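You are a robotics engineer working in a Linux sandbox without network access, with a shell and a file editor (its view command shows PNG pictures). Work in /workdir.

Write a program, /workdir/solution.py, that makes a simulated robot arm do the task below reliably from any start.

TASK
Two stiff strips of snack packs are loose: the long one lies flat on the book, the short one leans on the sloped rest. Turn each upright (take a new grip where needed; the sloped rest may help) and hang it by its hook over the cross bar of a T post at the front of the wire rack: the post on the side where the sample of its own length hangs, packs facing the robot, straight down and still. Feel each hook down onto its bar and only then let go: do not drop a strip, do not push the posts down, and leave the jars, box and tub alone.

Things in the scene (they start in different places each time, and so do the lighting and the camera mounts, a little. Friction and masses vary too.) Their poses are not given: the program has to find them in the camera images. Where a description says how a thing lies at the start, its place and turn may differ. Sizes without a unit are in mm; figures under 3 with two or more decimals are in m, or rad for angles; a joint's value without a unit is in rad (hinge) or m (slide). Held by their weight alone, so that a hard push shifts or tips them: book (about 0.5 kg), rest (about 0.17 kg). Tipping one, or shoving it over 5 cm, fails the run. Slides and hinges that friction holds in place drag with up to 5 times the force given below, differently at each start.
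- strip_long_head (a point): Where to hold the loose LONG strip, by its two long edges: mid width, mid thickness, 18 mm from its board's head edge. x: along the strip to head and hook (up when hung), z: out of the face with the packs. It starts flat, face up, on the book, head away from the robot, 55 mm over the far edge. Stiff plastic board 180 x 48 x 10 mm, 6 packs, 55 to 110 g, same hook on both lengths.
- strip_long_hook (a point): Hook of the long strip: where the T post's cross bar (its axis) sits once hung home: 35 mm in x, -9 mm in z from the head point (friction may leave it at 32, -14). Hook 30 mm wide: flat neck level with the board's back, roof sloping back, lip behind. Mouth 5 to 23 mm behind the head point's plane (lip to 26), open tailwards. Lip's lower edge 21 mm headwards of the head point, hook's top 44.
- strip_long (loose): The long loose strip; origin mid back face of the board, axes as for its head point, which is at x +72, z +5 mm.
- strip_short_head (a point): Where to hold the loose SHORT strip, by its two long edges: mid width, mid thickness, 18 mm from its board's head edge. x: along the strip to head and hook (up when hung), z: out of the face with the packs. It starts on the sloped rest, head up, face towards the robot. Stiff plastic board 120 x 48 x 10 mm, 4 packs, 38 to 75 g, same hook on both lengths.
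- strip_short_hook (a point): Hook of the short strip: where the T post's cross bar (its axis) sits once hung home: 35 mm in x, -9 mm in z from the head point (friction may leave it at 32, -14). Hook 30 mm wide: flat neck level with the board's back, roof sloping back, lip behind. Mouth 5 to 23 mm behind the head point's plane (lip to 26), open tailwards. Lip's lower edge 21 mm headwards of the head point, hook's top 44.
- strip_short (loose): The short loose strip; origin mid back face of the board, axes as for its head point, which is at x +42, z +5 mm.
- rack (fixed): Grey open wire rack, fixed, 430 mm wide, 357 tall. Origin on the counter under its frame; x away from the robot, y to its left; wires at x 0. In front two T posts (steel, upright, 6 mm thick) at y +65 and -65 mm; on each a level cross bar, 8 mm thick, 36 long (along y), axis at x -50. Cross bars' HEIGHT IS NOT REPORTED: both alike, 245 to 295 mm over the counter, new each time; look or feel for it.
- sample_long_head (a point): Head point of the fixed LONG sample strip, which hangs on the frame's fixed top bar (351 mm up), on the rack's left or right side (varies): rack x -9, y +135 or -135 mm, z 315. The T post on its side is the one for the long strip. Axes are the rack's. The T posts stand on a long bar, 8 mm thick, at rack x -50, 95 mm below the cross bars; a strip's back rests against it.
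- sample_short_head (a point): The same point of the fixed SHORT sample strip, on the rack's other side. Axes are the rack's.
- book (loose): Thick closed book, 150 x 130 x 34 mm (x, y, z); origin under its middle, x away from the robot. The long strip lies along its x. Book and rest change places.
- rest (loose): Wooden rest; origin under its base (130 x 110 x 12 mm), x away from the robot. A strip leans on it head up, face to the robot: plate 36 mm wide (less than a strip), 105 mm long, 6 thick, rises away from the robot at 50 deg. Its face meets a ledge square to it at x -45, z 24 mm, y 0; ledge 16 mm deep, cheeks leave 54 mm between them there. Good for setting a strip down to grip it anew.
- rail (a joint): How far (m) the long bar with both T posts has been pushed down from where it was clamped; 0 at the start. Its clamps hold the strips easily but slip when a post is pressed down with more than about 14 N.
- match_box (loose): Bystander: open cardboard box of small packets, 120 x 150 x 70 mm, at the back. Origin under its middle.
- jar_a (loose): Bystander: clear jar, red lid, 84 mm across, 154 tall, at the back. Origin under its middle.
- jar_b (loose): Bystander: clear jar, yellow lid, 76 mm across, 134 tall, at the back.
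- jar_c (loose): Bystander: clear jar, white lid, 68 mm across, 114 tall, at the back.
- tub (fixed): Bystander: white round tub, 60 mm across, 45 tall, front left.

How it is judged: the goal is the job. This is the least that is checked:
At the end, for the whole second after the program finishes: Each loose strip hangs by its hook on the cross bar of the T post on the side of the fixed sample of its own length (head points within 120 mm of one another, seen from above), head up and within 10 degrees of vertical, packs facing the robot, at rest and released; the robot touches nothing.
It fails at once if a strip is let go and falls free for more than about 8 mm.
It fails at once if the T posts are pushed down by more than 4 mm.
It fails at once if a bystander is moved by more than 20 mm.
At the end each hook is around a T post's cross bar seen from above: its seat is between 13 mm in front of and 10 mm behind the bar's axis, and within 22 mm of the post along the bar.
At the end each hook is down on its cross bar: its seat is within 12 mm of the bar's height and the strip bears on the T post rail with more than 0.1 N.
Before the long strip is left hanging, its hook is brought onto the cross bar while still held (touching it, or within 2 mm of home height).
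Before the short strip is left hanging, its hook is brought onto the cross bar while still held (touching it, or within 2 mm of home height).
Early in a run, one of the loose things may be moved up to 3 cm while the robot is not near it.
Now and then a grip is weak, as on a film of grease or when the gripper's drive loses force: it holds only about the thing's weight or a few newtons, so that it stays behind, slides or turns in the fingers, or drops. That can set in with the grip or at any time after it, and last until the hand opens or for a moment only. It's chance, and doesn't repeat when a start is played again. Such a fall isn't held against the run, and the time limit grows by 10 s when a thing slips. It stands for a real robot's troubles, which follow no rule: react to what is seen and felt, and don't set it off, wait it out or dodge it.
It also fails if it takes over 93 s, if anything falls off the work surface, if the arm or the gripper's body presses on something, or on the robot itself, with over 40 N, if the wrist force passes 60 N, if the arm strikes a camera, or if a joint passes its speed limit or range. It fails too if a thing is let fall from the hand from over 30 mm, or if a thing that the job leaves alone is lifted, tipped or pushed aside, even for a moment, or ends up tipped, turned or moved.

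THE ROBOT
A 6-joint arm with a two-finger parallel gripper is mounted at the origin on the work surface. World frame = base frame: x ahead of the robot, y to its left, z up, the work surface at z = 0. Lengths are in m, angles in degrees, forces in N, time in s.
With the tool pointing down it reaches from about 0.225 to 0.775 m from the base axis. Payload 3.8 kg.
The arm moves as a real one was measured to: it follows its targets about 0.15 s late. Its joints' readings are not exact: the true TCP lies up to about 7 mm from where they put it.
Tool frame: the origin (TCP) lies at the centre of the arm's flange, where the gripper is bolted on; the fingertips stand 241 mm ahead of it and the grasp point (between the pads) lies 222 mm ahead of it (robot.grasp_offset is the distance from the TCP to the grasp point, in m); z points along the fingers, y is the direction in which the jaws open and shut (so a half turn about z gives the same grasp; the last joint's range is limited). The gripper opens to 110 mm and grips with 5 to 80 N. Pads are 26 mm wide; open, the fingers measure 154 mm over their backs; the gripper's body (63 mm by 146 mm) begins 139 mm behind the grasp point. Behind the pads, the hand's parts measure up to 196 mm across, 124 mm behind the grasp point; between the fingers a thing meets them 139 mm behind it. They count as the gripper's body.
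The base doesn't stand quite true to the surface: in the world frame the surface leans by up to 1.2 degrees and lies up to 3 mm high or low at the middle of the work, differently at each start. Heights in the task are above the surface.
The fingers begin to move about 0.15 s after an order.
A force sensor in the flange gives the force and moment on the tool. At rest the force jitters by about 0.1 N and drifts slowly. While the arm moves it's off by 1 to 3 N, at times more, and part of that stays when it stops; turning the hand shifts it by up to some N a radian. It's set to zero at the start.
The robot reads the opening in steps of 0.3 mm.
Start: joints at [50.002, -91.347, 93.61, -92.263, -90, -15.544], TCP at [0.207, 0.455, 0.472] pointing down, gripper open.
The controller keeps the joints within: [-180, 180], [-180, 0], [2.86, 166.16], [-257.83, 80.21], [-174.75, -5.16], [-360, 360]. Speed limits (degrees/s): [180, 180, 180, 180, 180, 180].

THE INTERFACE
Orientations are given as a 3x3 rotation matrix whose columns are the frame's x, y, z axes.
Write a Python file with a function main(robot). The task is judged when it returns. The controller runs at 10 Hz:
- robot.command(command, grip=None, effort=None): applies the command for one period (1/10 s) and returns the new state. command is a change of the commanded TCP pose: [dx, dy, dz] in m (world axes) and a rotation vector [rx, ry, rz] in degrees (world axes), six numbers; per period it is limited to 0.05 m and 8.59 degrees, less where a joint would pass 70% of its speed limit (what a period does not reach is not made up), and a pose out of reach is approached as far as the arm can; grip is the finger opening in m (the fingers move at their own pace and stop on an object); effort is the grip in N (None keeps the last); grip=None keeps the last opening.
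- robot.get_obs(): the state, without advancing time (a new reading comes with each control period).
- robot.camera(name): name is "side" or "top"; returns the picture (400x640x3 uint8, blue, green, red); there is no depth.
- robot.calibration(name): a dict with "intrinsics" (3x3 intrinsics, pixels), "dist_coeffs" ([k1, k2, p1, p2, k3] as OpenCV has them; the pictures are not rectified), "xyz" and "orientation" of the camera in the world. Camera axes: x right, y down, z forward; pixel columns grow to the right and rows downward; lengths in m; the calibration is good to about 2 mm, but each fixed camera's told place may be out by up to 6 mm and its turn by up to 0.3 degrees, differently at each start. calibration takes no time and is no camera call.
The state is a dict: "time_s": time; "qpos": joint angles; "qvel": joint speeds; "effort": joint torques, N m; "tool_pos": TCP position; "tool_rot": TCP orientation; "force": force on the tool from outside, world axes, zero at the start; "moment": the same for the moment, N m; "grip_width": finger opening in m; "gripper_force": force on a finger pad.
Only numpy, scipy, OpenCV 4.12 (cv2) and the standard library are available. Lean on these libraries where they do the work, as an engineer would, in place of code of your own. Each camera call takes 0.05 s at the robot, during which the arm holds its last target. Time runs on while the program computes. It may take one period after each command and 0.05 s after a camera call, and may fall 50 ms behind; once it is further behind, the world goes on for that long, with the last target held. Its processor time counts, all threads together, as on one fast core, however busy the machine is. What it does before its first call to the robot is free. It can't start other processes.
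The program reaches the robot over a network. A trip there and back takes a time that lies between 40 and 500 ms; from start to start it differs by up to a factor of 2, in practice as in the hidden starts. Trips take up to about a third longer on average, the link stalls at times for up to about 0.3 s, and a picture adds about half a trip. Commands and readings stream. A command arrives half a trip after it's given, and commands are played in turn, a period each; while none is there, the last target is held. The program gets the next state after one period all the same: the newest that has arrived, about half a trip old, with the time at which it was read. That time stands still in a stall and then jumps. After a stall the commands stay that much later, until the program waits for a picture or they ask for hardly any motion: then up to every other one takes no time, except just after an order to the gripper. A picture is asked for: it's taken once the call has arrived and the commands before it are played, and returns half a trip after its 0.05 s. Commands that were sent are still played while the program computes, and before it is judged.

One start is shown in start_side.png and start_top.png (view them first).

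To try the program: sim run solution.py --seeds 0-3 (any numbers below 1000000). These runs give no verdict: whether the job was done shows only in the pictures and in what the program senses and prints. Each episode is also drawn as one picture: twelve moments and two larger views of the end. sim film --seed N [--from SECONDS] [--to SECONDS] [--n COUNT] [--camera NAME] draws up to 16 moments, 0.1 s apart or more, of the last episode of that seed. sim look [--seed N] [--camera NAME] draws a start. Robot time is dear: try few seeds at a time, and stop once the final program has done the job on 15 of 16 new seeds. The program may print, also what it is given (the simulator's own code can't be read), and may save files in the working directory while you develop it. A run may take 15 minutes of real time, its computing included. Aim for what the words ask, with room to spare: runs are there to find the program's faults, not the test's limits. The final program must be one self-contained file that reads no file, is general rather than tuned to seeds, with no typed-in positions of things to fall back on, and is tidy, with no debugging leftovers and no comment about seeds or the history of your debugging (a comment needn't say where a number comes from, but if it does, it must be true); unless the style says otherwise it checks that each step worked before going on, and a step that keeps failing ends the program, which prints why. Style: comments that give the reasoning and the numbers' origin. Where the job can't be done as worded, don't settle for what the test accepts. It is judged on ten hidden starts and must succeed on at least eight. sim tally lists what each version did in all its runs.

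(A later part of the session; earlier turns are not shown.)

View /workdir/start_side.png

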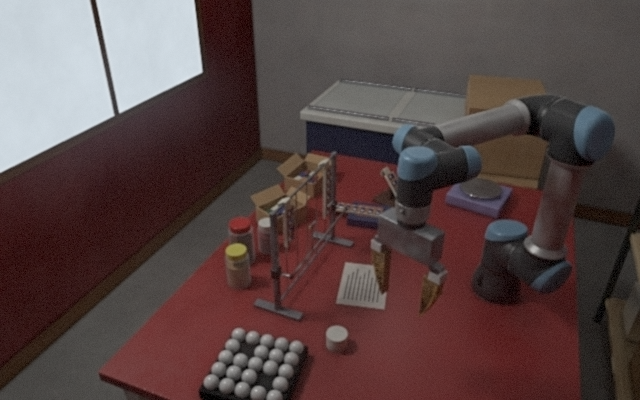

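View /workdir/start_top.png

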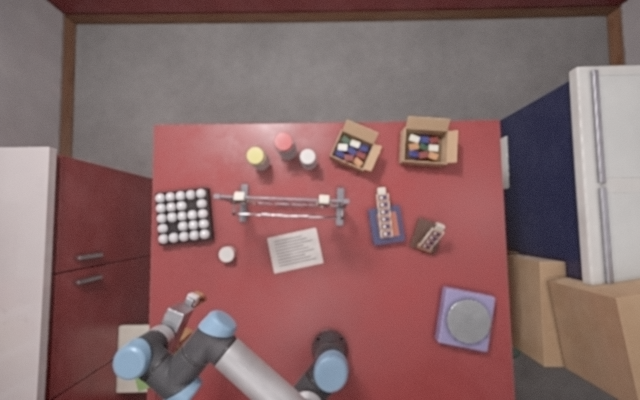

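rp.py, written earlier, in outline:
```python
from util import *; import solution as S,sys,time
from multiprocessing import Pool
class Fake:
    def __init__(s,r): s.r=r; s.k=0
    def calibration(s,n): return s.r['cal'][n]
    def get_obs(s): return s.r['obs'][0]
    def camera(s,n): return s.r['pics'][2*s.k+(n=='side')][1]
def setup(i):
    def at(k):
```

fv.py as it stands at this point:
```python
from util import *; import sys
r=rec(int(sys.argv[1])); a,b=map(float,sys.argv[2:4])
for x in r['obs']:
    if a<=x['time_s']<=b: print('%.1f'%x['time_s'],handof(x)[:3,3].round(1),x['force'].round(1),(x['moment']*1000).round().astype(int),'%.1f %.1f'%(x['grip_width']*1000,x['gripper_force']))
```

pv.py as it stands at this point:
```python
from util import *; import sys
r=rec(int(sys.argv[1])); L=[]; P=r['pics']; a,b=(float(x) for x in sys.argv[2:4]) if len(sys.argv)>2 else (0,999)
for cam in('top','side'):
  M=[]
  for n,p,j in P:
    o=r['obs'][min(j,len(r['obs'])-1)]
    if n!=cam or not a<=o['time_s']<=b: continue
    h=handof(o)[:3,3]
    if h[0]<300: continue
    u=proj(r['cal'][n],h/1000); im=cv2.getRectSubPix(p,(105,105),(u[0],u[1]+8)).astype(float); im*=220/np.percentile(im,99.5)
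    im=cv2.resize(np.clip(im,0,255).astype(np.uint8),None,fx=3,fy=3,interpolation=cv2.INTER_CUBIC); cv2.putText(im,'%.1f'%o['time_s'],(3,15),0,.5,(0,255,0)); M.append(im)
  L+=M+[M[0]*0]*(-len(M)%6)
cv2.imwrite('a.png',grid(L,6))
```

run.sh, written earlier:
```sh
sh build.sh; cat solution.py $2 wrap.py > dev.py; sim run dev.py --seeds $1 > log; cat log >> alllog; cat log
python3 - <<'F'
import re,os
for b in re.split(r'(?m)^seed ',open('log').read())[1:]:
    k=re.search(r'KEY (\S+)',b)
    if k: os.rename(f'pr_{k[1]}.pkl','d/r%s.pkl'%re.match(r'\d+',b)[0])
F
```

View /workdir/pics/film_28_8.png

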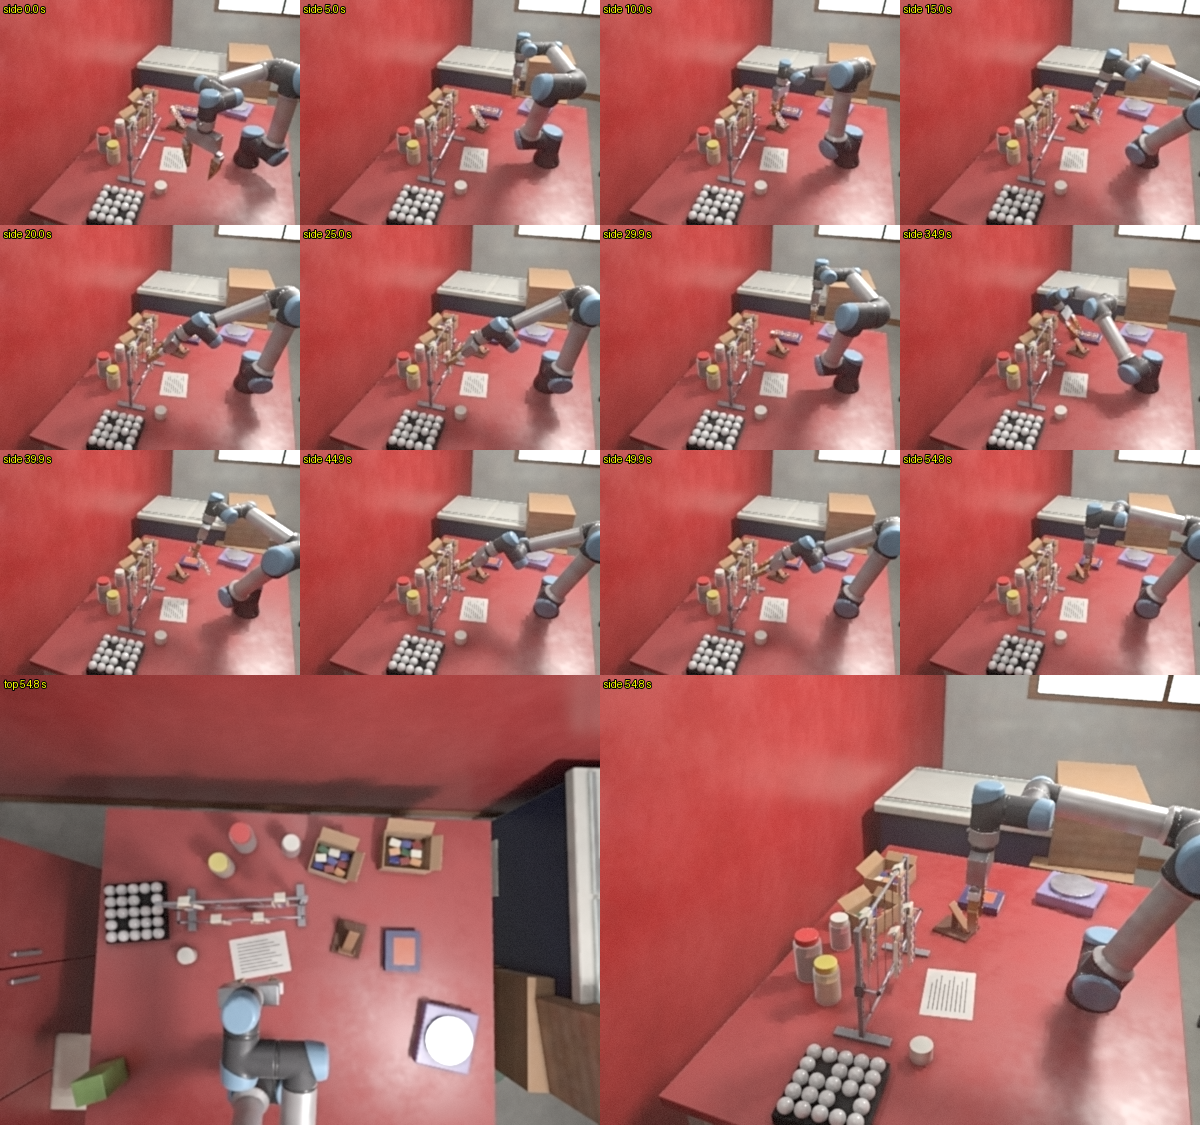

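```bash
cd /workdir; cat > t6.py <<'E'
from rp import *
S.note=lambda *a:0
pb=S.pattern_break
def one(i):
    out=[]
    def spy(side,rack,s):
        across = [(y, 6) for y in range(-16, 25, 4)] + [(24, z) for z in (3, 1, -1)]
        upper = np.array([(x, y, z) for x in range(-94, -46, 2) for y, z in across])
        image = S.blur(side.picture.astype(np.float32), 0.6)
        a, b = (cv2.remap(image, side.camera.project(S.apply(S.sample_pose(rack, s), p))[None].astype(np.float32),None, cv2.INTER_LINEAR)[0].reshape(-1,len(across),3) for p in (upper, upper - (60, 0, 0)))
        ch=lambda x:np.log(x.mean((0,1))[1]/x.mean((0,1))[2])
        n=lambda x:(x-x.mean(0)).ravel(); m=lambda x:(x-x.mean((0,1))).ravel()
        out.append([pb(side,rack,s),abs(ch(a)-ch(b)),np.corrcoef(n(a),n(b))[0,1],np.corrcoef(m(a),m(b))[0,1]]); return out[-1][0]
    S.pattern_break=spy
    r=S.find_rack(views(S,load(i))); 
    return np.r_[i,r[2],np.array(out[::r[2]]).T.ravel()]
print(np.array(Pool(4).map(one,range(12))).round(2))
E
OMP_NUM_THREADS=1 python3 t6.py
cat > inj.py <<'E'

_carry=Job.carry
PLAN={'0.497246':('long',12,5,47.9),'0.502006':('short',22,5,52),'0.485858':('long',33,5,52)}
def carry(self,name):
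    key='%.6f'%self.robot.calibration('top')['xyz'][0]
    who,at,n,w=PLAN[key]
    if name==who and not hasattr(self,'inj'):
        self.inj=1; cmd=self.robot.command; c=[0]
        def command(a,**k):
            c[0]+=1
            if c[0]==at: k=dict(grip=w/1000); print('INJECT')
            if c[0]==at+n: k=dict(grip=SHUT/1000)
            return cmd(a,**k)
        self.robot.command=command
    _carry(self,name)
Job.carry=carry
E
sh run.sh 0-2 inj.py | grep -v -E " hand \[|cands|aim"
```

```text
[[ 0.   -1.    0.1   0.34  0.04  0.42  0.13 -0.1   0.86  0.33]
 [ 1.    1.    0.09  0.33  0.02  0.21  0.65  0.32  0.79  0.27]
 [ 2.   -1.    0.16  0.22  0.02  0.39  0.34 -0.03  0.8  -0.59]
 [ 3.   -1.    0.08  0.36  0.01  0.52  0.1   0.29  0.94 -0.26]
 [ 4.    1.    0.08  0.35  0.06  0.33  0.83  0.19  0.85  0.32]
 [ 5.   -1.    0.06  0.4   0.02  0.36  0.26 -0.3   0.92 -0.23]
 [ 6.   -1.    0.17  0.32  0.05  0.57  0.52  0.05  0.37  0.1 ]
 [ 7.    1.    0.12  0.34  0.08  0.08  0.29 -0.27  0.66 -0.41]
 [ 8.   -1.    0.09  0.16  0.04  0.3   0.38 -0.05  0.62 -0.21]
 [ 9.   -1.    0.08  0.37  0.02  0.52  0.43 -0.14  0.95 -0.22]
 [10.    1.    0.06  0.31  0.02  0.23  0.65  0.04  0.85  0.22]
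 [11.    1.    0.07  0.25  0.02  0.1   0.4   0.16  0.79  0.42]]
seed 0: ran (86.35 s, 3.57 s of it while the program computed)
  peaks (forces smoothed over 0.04 s; joint_speed as a share of its limit): {'wrist_N': 45.34, 'joint_speed': 0.44}
  printed:
        rack [614.24 165.68  -0.37] -6.63 [274.94  -1.  ] [-0.05 -0.75  0.14  0.26  0.13  0.56 -0.06] [-4.67 -1.14 -0.23] 0.71 0.35 0.1
        found short [ 494.1  -142.46   98.16] 3.31 49.65 -0.04 0.78 t 4.54
        hover 1.11 0.72 45.0 [-9.  0.  0.] [ -32.03  -91.41  109.88 -113.62  -89.22  -35.41]
          grip [-14.09   0.08  -4.34] 44.79 m 0.61 d 6.95 t 12.18 w 45.83 29.99
          grip [-13.05   0.16  -2.29] 45.17 m 0.78 d 2.91 t 14.92 w 45.83 29.99
          grip [-11.49   0.27  -3.09] 45.35 m 0.74 d 1.94 t 16.61 w 45.83 29.99
        felt True [ 33.16  -0.01 -11.52] 23.52
          grip [-11.28   0.35  -2.93] 45.43 m 0.68 d 0.36 t 23.52 w 45.83 29.99
        seen 33.28 0.13 -11.27
        HANGS short [-1.02  0.2  -0.03] 89.61 0.79 t 27.15
    short strip: hung
        found long [ 621.87 -309.25   29.34] -2.82 -0.19 -0.01 0.81 t 29.85
        hover 0.37 0.68 36.0 [-9.  0.  0.] [ -30.53  -28.47   22.76  -51.61 -106.47  -22.61]
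          grip [-7.27  0.09 -1.11] 36.17 m 0.72 d 2.7 t 36.89 w 45.83 29.99
    INJECT
          grip [-7.27  0.09 -1.11] 36.17 m 0.19 d 0.0 t 40.83 w 45.83 30.0
          grip [-6.86  0.   -6.21] 55.15 m 0.41 d 46.13 t 43.86 w 45.83 29.99
          grip [-9.38 -0.31 -2.65] 68.39 m 0.72 d 39.13 t 46.49 w 45.83 30.0
          grip [-11.83   0.02  -2.39] 68.53 m 0.8 d 2.77 t 47.83 w 45.83 30.0
        felt False [ 42.81  -0.03 -11.52] 56.9
          grip [-12.13   0.3   -2.44] 68.71 m 0.73 d 1.87 t 56.9 w 45.83 30.0
        seen 43.65 -0.64 -11.32
          grip [-12.19   0.44  -2.98] 68.84 m 0.82 d 0.59 t 60.42 w 45.83 30.0
        felt False [ 42.83  -0.04 -11.53] 69.37
          grip [-11.59   0.6   -2.34] 68.71 m 0.73 d 1.87 t 69.37 w 45.83 30.0
        seen 43.99 -0.34 -10.5
          grip [-11.91   0.51  -2.68] 68.87 m 0.82 d 1.03 t 72.97 w 45.83 30.0
        felt False [ 42.89  -0.02 -11.5 ] 82.26
          grip [-11.53   0.59  -2.43] 68.83 m 0.74 d 1.16 t 82.26 w 45.83 30.0
        seen 44.17 -0.04 -10.77
    Stopped: the long strip's hook does not find the cross bar
    KEY 0.497246
seed 1: stopped at 93.01 s: out of time (93.01 s, 5.84 s of it while the program computed)
  peaks (forces smoothed over 0.04 s; joint_speed as a share of its limit): {'wrist_N': 12.34, 'joint_speed': 0.43}
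  printed:
        rack [607.88 244.73  -3.69] 6.12 [284.41   1.  ] [-2.83 -0.6  -3.59 -0.01  0.88  0.18 -0.59] [-4.11  0.01 -0.95] 0.68 0.08 0.33
        found short [ 464.45 -388.1   102.54] 6.13 50.06 0.02 0.77 t 4.55
        hover 1.27 0.65 45.0 [-9.  0.  0.] [ -55.79  -77.42   92.74 -106.87  -85.11  -61.82]
          grip [-11.24   0.08  -2.29] 45.35 m 0.6 d 3.26 t 12.43 w 45.83 29.96
    INJECT
    short strip: it slipped out of the fingers
        still 0.34
        found short [497.61 283.19  18.58] 46.76 10.09 -0.04 0.75 t 19.98
        hover 0.74 0.63 9.69 [-40.81   0.     6.95] [  14.83  -81.64  110.02 -120.05  -91.94  -31.96]
        touch -1.52
          grip [-41.57   1.08   4.19] 9.41 m 0.71 d 3.4 t 31.58 w 45.5 29.99
    short strip: it had to be moved to where its head can be gripped
        still 0.6
        found short [396.77 170.15  19.79] 47.21 9.29 -0.0 0.6 t 42.29
        hover 2.17 0.52 33.0 [-6.35  0.    4.09] [  14.18  -79.86  105.01  -95.06 -102.83  -30.71]
        touch -1.62
          grip [-5.76  0.04  1.13] 35.34 m 0.57 d 2.89 t 53.79 w 44.82 30.0
          grip [-5.28 -0.18  5.29] 33.44 m 0.68 d 4.39 t 56.34 w 44.82 29.99
          grip [-5.64 -0.02  2.33] 34.08 m 0.81 d 3.06 t 58.28 w 44.82 29.99
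        felt True [ 31.48  -0.01 -11.5 ] 64.83
          grip [-5.56 -0.11  1.52] 33.87 m 0.75 d 1.28 t 64.83 w 44.82 29.99
        seen 32.11 -0.01 -11.48
        HANGS short [-0.82  0.53  0.56] 89.44 0.8 t 68.65
    short strip: hung
        found long [ 591.94 -202.45   33.85] -2.58 -0.24 -0.02 0.8 t 70.89
        hover 0.86 0.56 39.0 [-9.  0.  0.] [ -24.36  -39.25   43.43  -57.23 -104.29  -16.65]
          grip [-8.33 -0.05 -0.4 ] 38.72 m 0.54 d 2.15 t 77.82 w 44.82 29.99
          grip [-10.48  -0.38   3.23] 38.5 m 0.73 d 4.26 t 81.38 w 44.82 29.99
          grip [-8.89 -0.98  1.42] 38.47 m 0.71 d 2.5 t 83.25 w 44.82 30.0
        felt True [ 32.9    0.03 -11.51] 90.65
          grip [-8.7  -1.16  0.9 ] 38.35 m 0.65 d 0.99 t 90.65 w 44.82 30.0
        seen 32.75 -0.65 -10.92
    KEY 0.502006
seed 2: ran (90.08 s, 5.67 s of it while the program computed)
  peaks (forces smoothed over 0.04 s; joint_speed as a share of its limit): {'wrist_N': 5.15, 'joint_speed': 0.45}
  printed:
        rack [569.77 195.46  -1.26] -5.53 [253.03  -1.  ] [ 2.45 -0.28 -1.3   0.29 -0.44  0.97 -1.97] [-4.65 -0.92 -0.82] 0.65 0.22 0.14
        found short [ 466.33 -196.32   93.79] -5.81 50.39 -0.03 0.74 t 4.54
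        hover 2.55 0.73 45.0 [-9.  0.  0.] [ -39.66  -92.69  111.87 -114.49  -88.25  -33.84]
          grip [-13.97  -0.02  -6.23] 44.78 m 0.7 d 8.26 t 12.23 w 45.83 30.0
          grip [-13.51  -0.19  -4.04] 45.11 m 0.78 d 2.76 t 15.09 w 45.83 29.99
          grip [-10.62  -0.45  -1.99] 44.25 m 0.76 d 3.62 t 16.98 w 45.83 29.99
        felt True [ 32.88   0.02 -11.46] 24.17
          grip [-9.42 -0.87 -1.71] 44.05 m 0.75 d 1.95 t 24.17 w 45.83 30.0
        seen 32.58 -0.23 -10.74
        HANGS short [-1.84 -0.18  0.05] 90.11 0.73 t 27.89
    short strip: hung
        found long [ 542.41 -432.59   23.16] -14.84 0.06 -0.01 0.8 t 30.42
        hover 0.12 0.78 36.0 [-9.  0.  0.] [ -42.78  -28.92   24.92  -53.53 -106.34  -23.  ]
          grip [-7.73  0.3  -1.57] 36.99 m 0.78 d 2.11 t 37.88 w 45.83 29.98
    INJECT
          grip [-7.73  0.3  -1.57] 36.99 m -0.65 d 0.0 t 42.11 w 51.9 0.0
    long strip: it slipped out of the fingers
        HANGS long [-1.47  4.44 -2.86] 91.25 -3.2 t 47.58
        still 0.19
        found long [466.67 276.01   5.73] 179.37 179.41 -0.0 0.91 t 49.76
        hover 3.44 0.78 183.0 [ -9.71   0.   -13.64] [  17.48  -82.87  111.59 -122.14  -91.06 -161.92]
        touch -3.07
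          grip [-11.97   0.12 -14.08] 183.17 m 0.61 d 3.32 t 63.49 w 45.5 29.99
          grip [ -9.28  -0.44 -11.53] 184.53 m 0.92 d 7.68 t 68.55 w 45.5 29.99
          grip [27.34 -0.31  3.74] 54.75 m 0.51 d 31.57 t 76.05 w 44.82 29.99
          grip [16.45  0.14 -6.79] 55.78 m 0.79 d 14.86 t 77.44 w 44.82 29.99
        felt True [ 33.54   0.01 -11.45] 84.88
          grip [16.45  0.52 -6.58] 56.13 m 0.62 d 1.67 t 84.88 w 44.82 29.99
        seen 33.67 0.09 -10.5
        HANGS long [-1.09 -1.21  0.09] 90.34 0.63 t 88.42
    long strip: hung
    KEY 0.485858
seed 0 drawn, picture: /workdir/pics/film_31_0.png
seed 1 drawn, picture: /workdir/pics/film_31_1.png
seed 2 drawn, picture: /workdir/pics/film_31_2.png
3 run
```

```bash
cd /workdir; cp d/r0.pkl d/r900.pkl; python3 fv.py 0 51.8 57; python3 pv.py 0 40 58
```

View /workdir/a.png

```text
51.8 [544.2 103.5 258.7] [ 7.7 -8.4  2.6] [-132  696   19] 45.8 30.0
51.9 [544.2 103.5 257. ] [ 7.1 -8.4  2. ] [-143  723   18] 45.8 30.0
52.0 [544.1 103.5 254.7] [ 7.8 -8.6  3.1] [-145  716   18] 45.8 30.0
52.1 [544.  103.6 252.3] [ 7.8 -8.4  2.2] [-149  720   12] 45.8 30.0
52.2 [544.  103.6 249.8] [ 7.8 -8.2  1.7] [-126  704   23] 45.8 30.0
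52.3 [543.9 103.6 247.3] [ 7.9 -9.   2.4] [-141  713   21] 45.8 30.0
52.4 [543.8 103.6 244.8] [ 7.4 -8.7  2.5] [-158  721   10] 45.8 30.0
52.5 [543.7 103.7 242.3] [ 8.1 -8.9  2.6] [-151  696   23] 45.8 30.0
52.6 [543.7 103.7 240. ] [ 8.2 -8.6  2.2] [-136  708   22] 45.8 30.0
52.7 [543.6 103.7 238.6] [ 7.9 -8.6  2.1] [-144  709   17] 45.8 30.0
52.8 [543.6 103.8 238.1] [ 8.4 -8.3  2.2] [-150  701   28] 45.8 30.0
52.9 [543.6 103.8 237.9] [ 8.1 -8.7  2.3] [-143  683   31] 45.8 30.0
53.0 [543.6 103.7 237.7] [ 8.1 -8.4  2.7] [-131  681   34] 45.8 30.0
53.1 [543.6 103.7 237.3] [ 7.7 -8.1  2.9] [-150  703   25] 45.8 30.0
53.2 [543.6 103.7 236.9] [ 8.1 -8.6  2.7] [-145  708   30] 45.8 30.0
53.3 [543.6 103.7 236.5] [ 8.3 -8.5  2.7] [-149  681   23] 45.8 30.0
53.4 [543.6 103.7 236.1] [ 8.1 -8.4  2.4] [-141  697   33] 45.8 30.0
53.5 [543.5 103.8 235.7] [ 7.5 -8.2  2.7] [-137  707   28] 45.8 30.0
53.6 [543.6 103.8 235.3] [ 7.9 -8.2  2.4] [-141  695   21] 45.8 30.0
53.7 [543.5 103.8 234.9] [ 7.9 -8.5  2.5] [-152  703   18] 45.8 30.0
53.8 [543.5 103.8 234.5] [ 7.6 -8.5  2.5] [-155  715   22] 45.8 30.0
53.9 [543.5 103.8 234. ] [ 7.6 -8.8  2.9] [-164  720   26] 45.8 30.0
54.0 [543.5 103.8 233.7] [ 7.8 -8.6  2.4] [-148  701   26] 45.8 30.0
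54.1 [543.5 103.8 233.3] [ 8.  -8.5  2.8] [-152  701   23] 45.8 30.0
54.2 [543.5 103.8 232.9] [ 8.  -8.7  3.1] [-158  705   27] 45.8 30.0
54.3 [543.5 103.8 232.5] [ 7.8 -8.6  3.2] [-159  701   28] 45.8 30.0
54.4 [543.4 103.8 232.1] [ 7.9 -8.2  3.3] [-131  693   19] 45.8 30.0
54.5 [543.4 103.8 231.7] [ 8.1 -7.9  2.8] [-144  698   29] 45.8 30.0
54.6 [543.4 103.8 231.3] [ 7.7 -8.3  2.9] [-140  711   25] 45.8 30.0
54.7 [543.4 103.8 230.9] [ 7.8 -8.4  2.9] [-140  701   30] 45.8 30.0
54.8 [543.4 103.8 230.5] [ 7.6 -8.3  3. ] [-137  700   24] 45.8 30.0
54.9 [543.4 103.8 230.1] [ 7.7 -7.8  2.8] [-135  709   19] 45.8 30.0
55.0 [543.4 103.8 229.7] [ 7.3 -7.9  2.6] [-128  735   22] 45.8 30.0
55.1 [543.4 103.8 229.3] [ 7.5 -8.2  2.2] [-142  721   25] 45.8 30.0
55.2 [543.4 103.8 228.9] [ 7.7 -8.1  2.5] [-145  717   18] 45.8 30.0
55.3 [543.4 103.9 228.5] [ 7.7 -8.4  2.5] [-130  707   24] 45.8 30.0
55.4 [543.4 103.8 228.1] [ 7.7 -7.8  2.8] [-124  700   32] 45.8 30.0
55.5 [543.3 103.9 227.7] [ 8.  -8.2  2.7] [-128  710   33] 45.8 30.0
55.6 [543.3 103.9 227.3] [ 7.9 -8.3  2.4] [-131  695   32] 45.8 30.0
55.7 [543.3 103.9 226.9] [ 7.8 -8.5  3. ] [-136  711   25] 45.8 30.0
55.8 [543.3 103.9 226.5] [ 7.7 -8.8  2.6] [-150  705   23] 45.8 30.0
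55.9 [543.3 103.9 226.1] [ 7.8 -8.1  2.4] [-130  708   19] 45.8 30.0
56.0 [543.3 103.9 225.7] [ 7.9 -8.7  2.7] [-154  705   17] 45.8 30.0
56.1 [543.3 103.9 225.2] [ 7.7 -8.5  2.4] [-150  708   21] 45.8 30.0
56.2 [543.3 103.9 224.9] [ 7.6 -8.9  1.9] [-146  726   15] 45.8 30.0
56.3 [543.3 103.9 224.5] [ 7.5 -8.7  1.7] [-147  712   37] 45.8 30.0
56.4 [543.2 103.9 224.1] [ 7.8 -8.7  2.2] [-131  706   38] 45.8 30.0
56.5 [543.2 103.9 223.7] [ 7.9 -8.9  2.2] [-149  709   26] 45.8 30.0
56.6 [543.2 103.9 223.3] [ 8.  -8.4  2.5] [-137  691   28] 45.8 30.0
56.7 [543.2 104.  222.9] [ 7.8 -8.6  2.8] [-147  698   18] 45.8 30.0
56.8 [543.2 103.9 222.5] [ 7.5 -8.6  2.8] [-150  721   17] 45.8 30.0
56.9 [543.2 104.  222.1] [ 7.7 -8.6  3.3] [-150  727   23] 45.8 30.0
```

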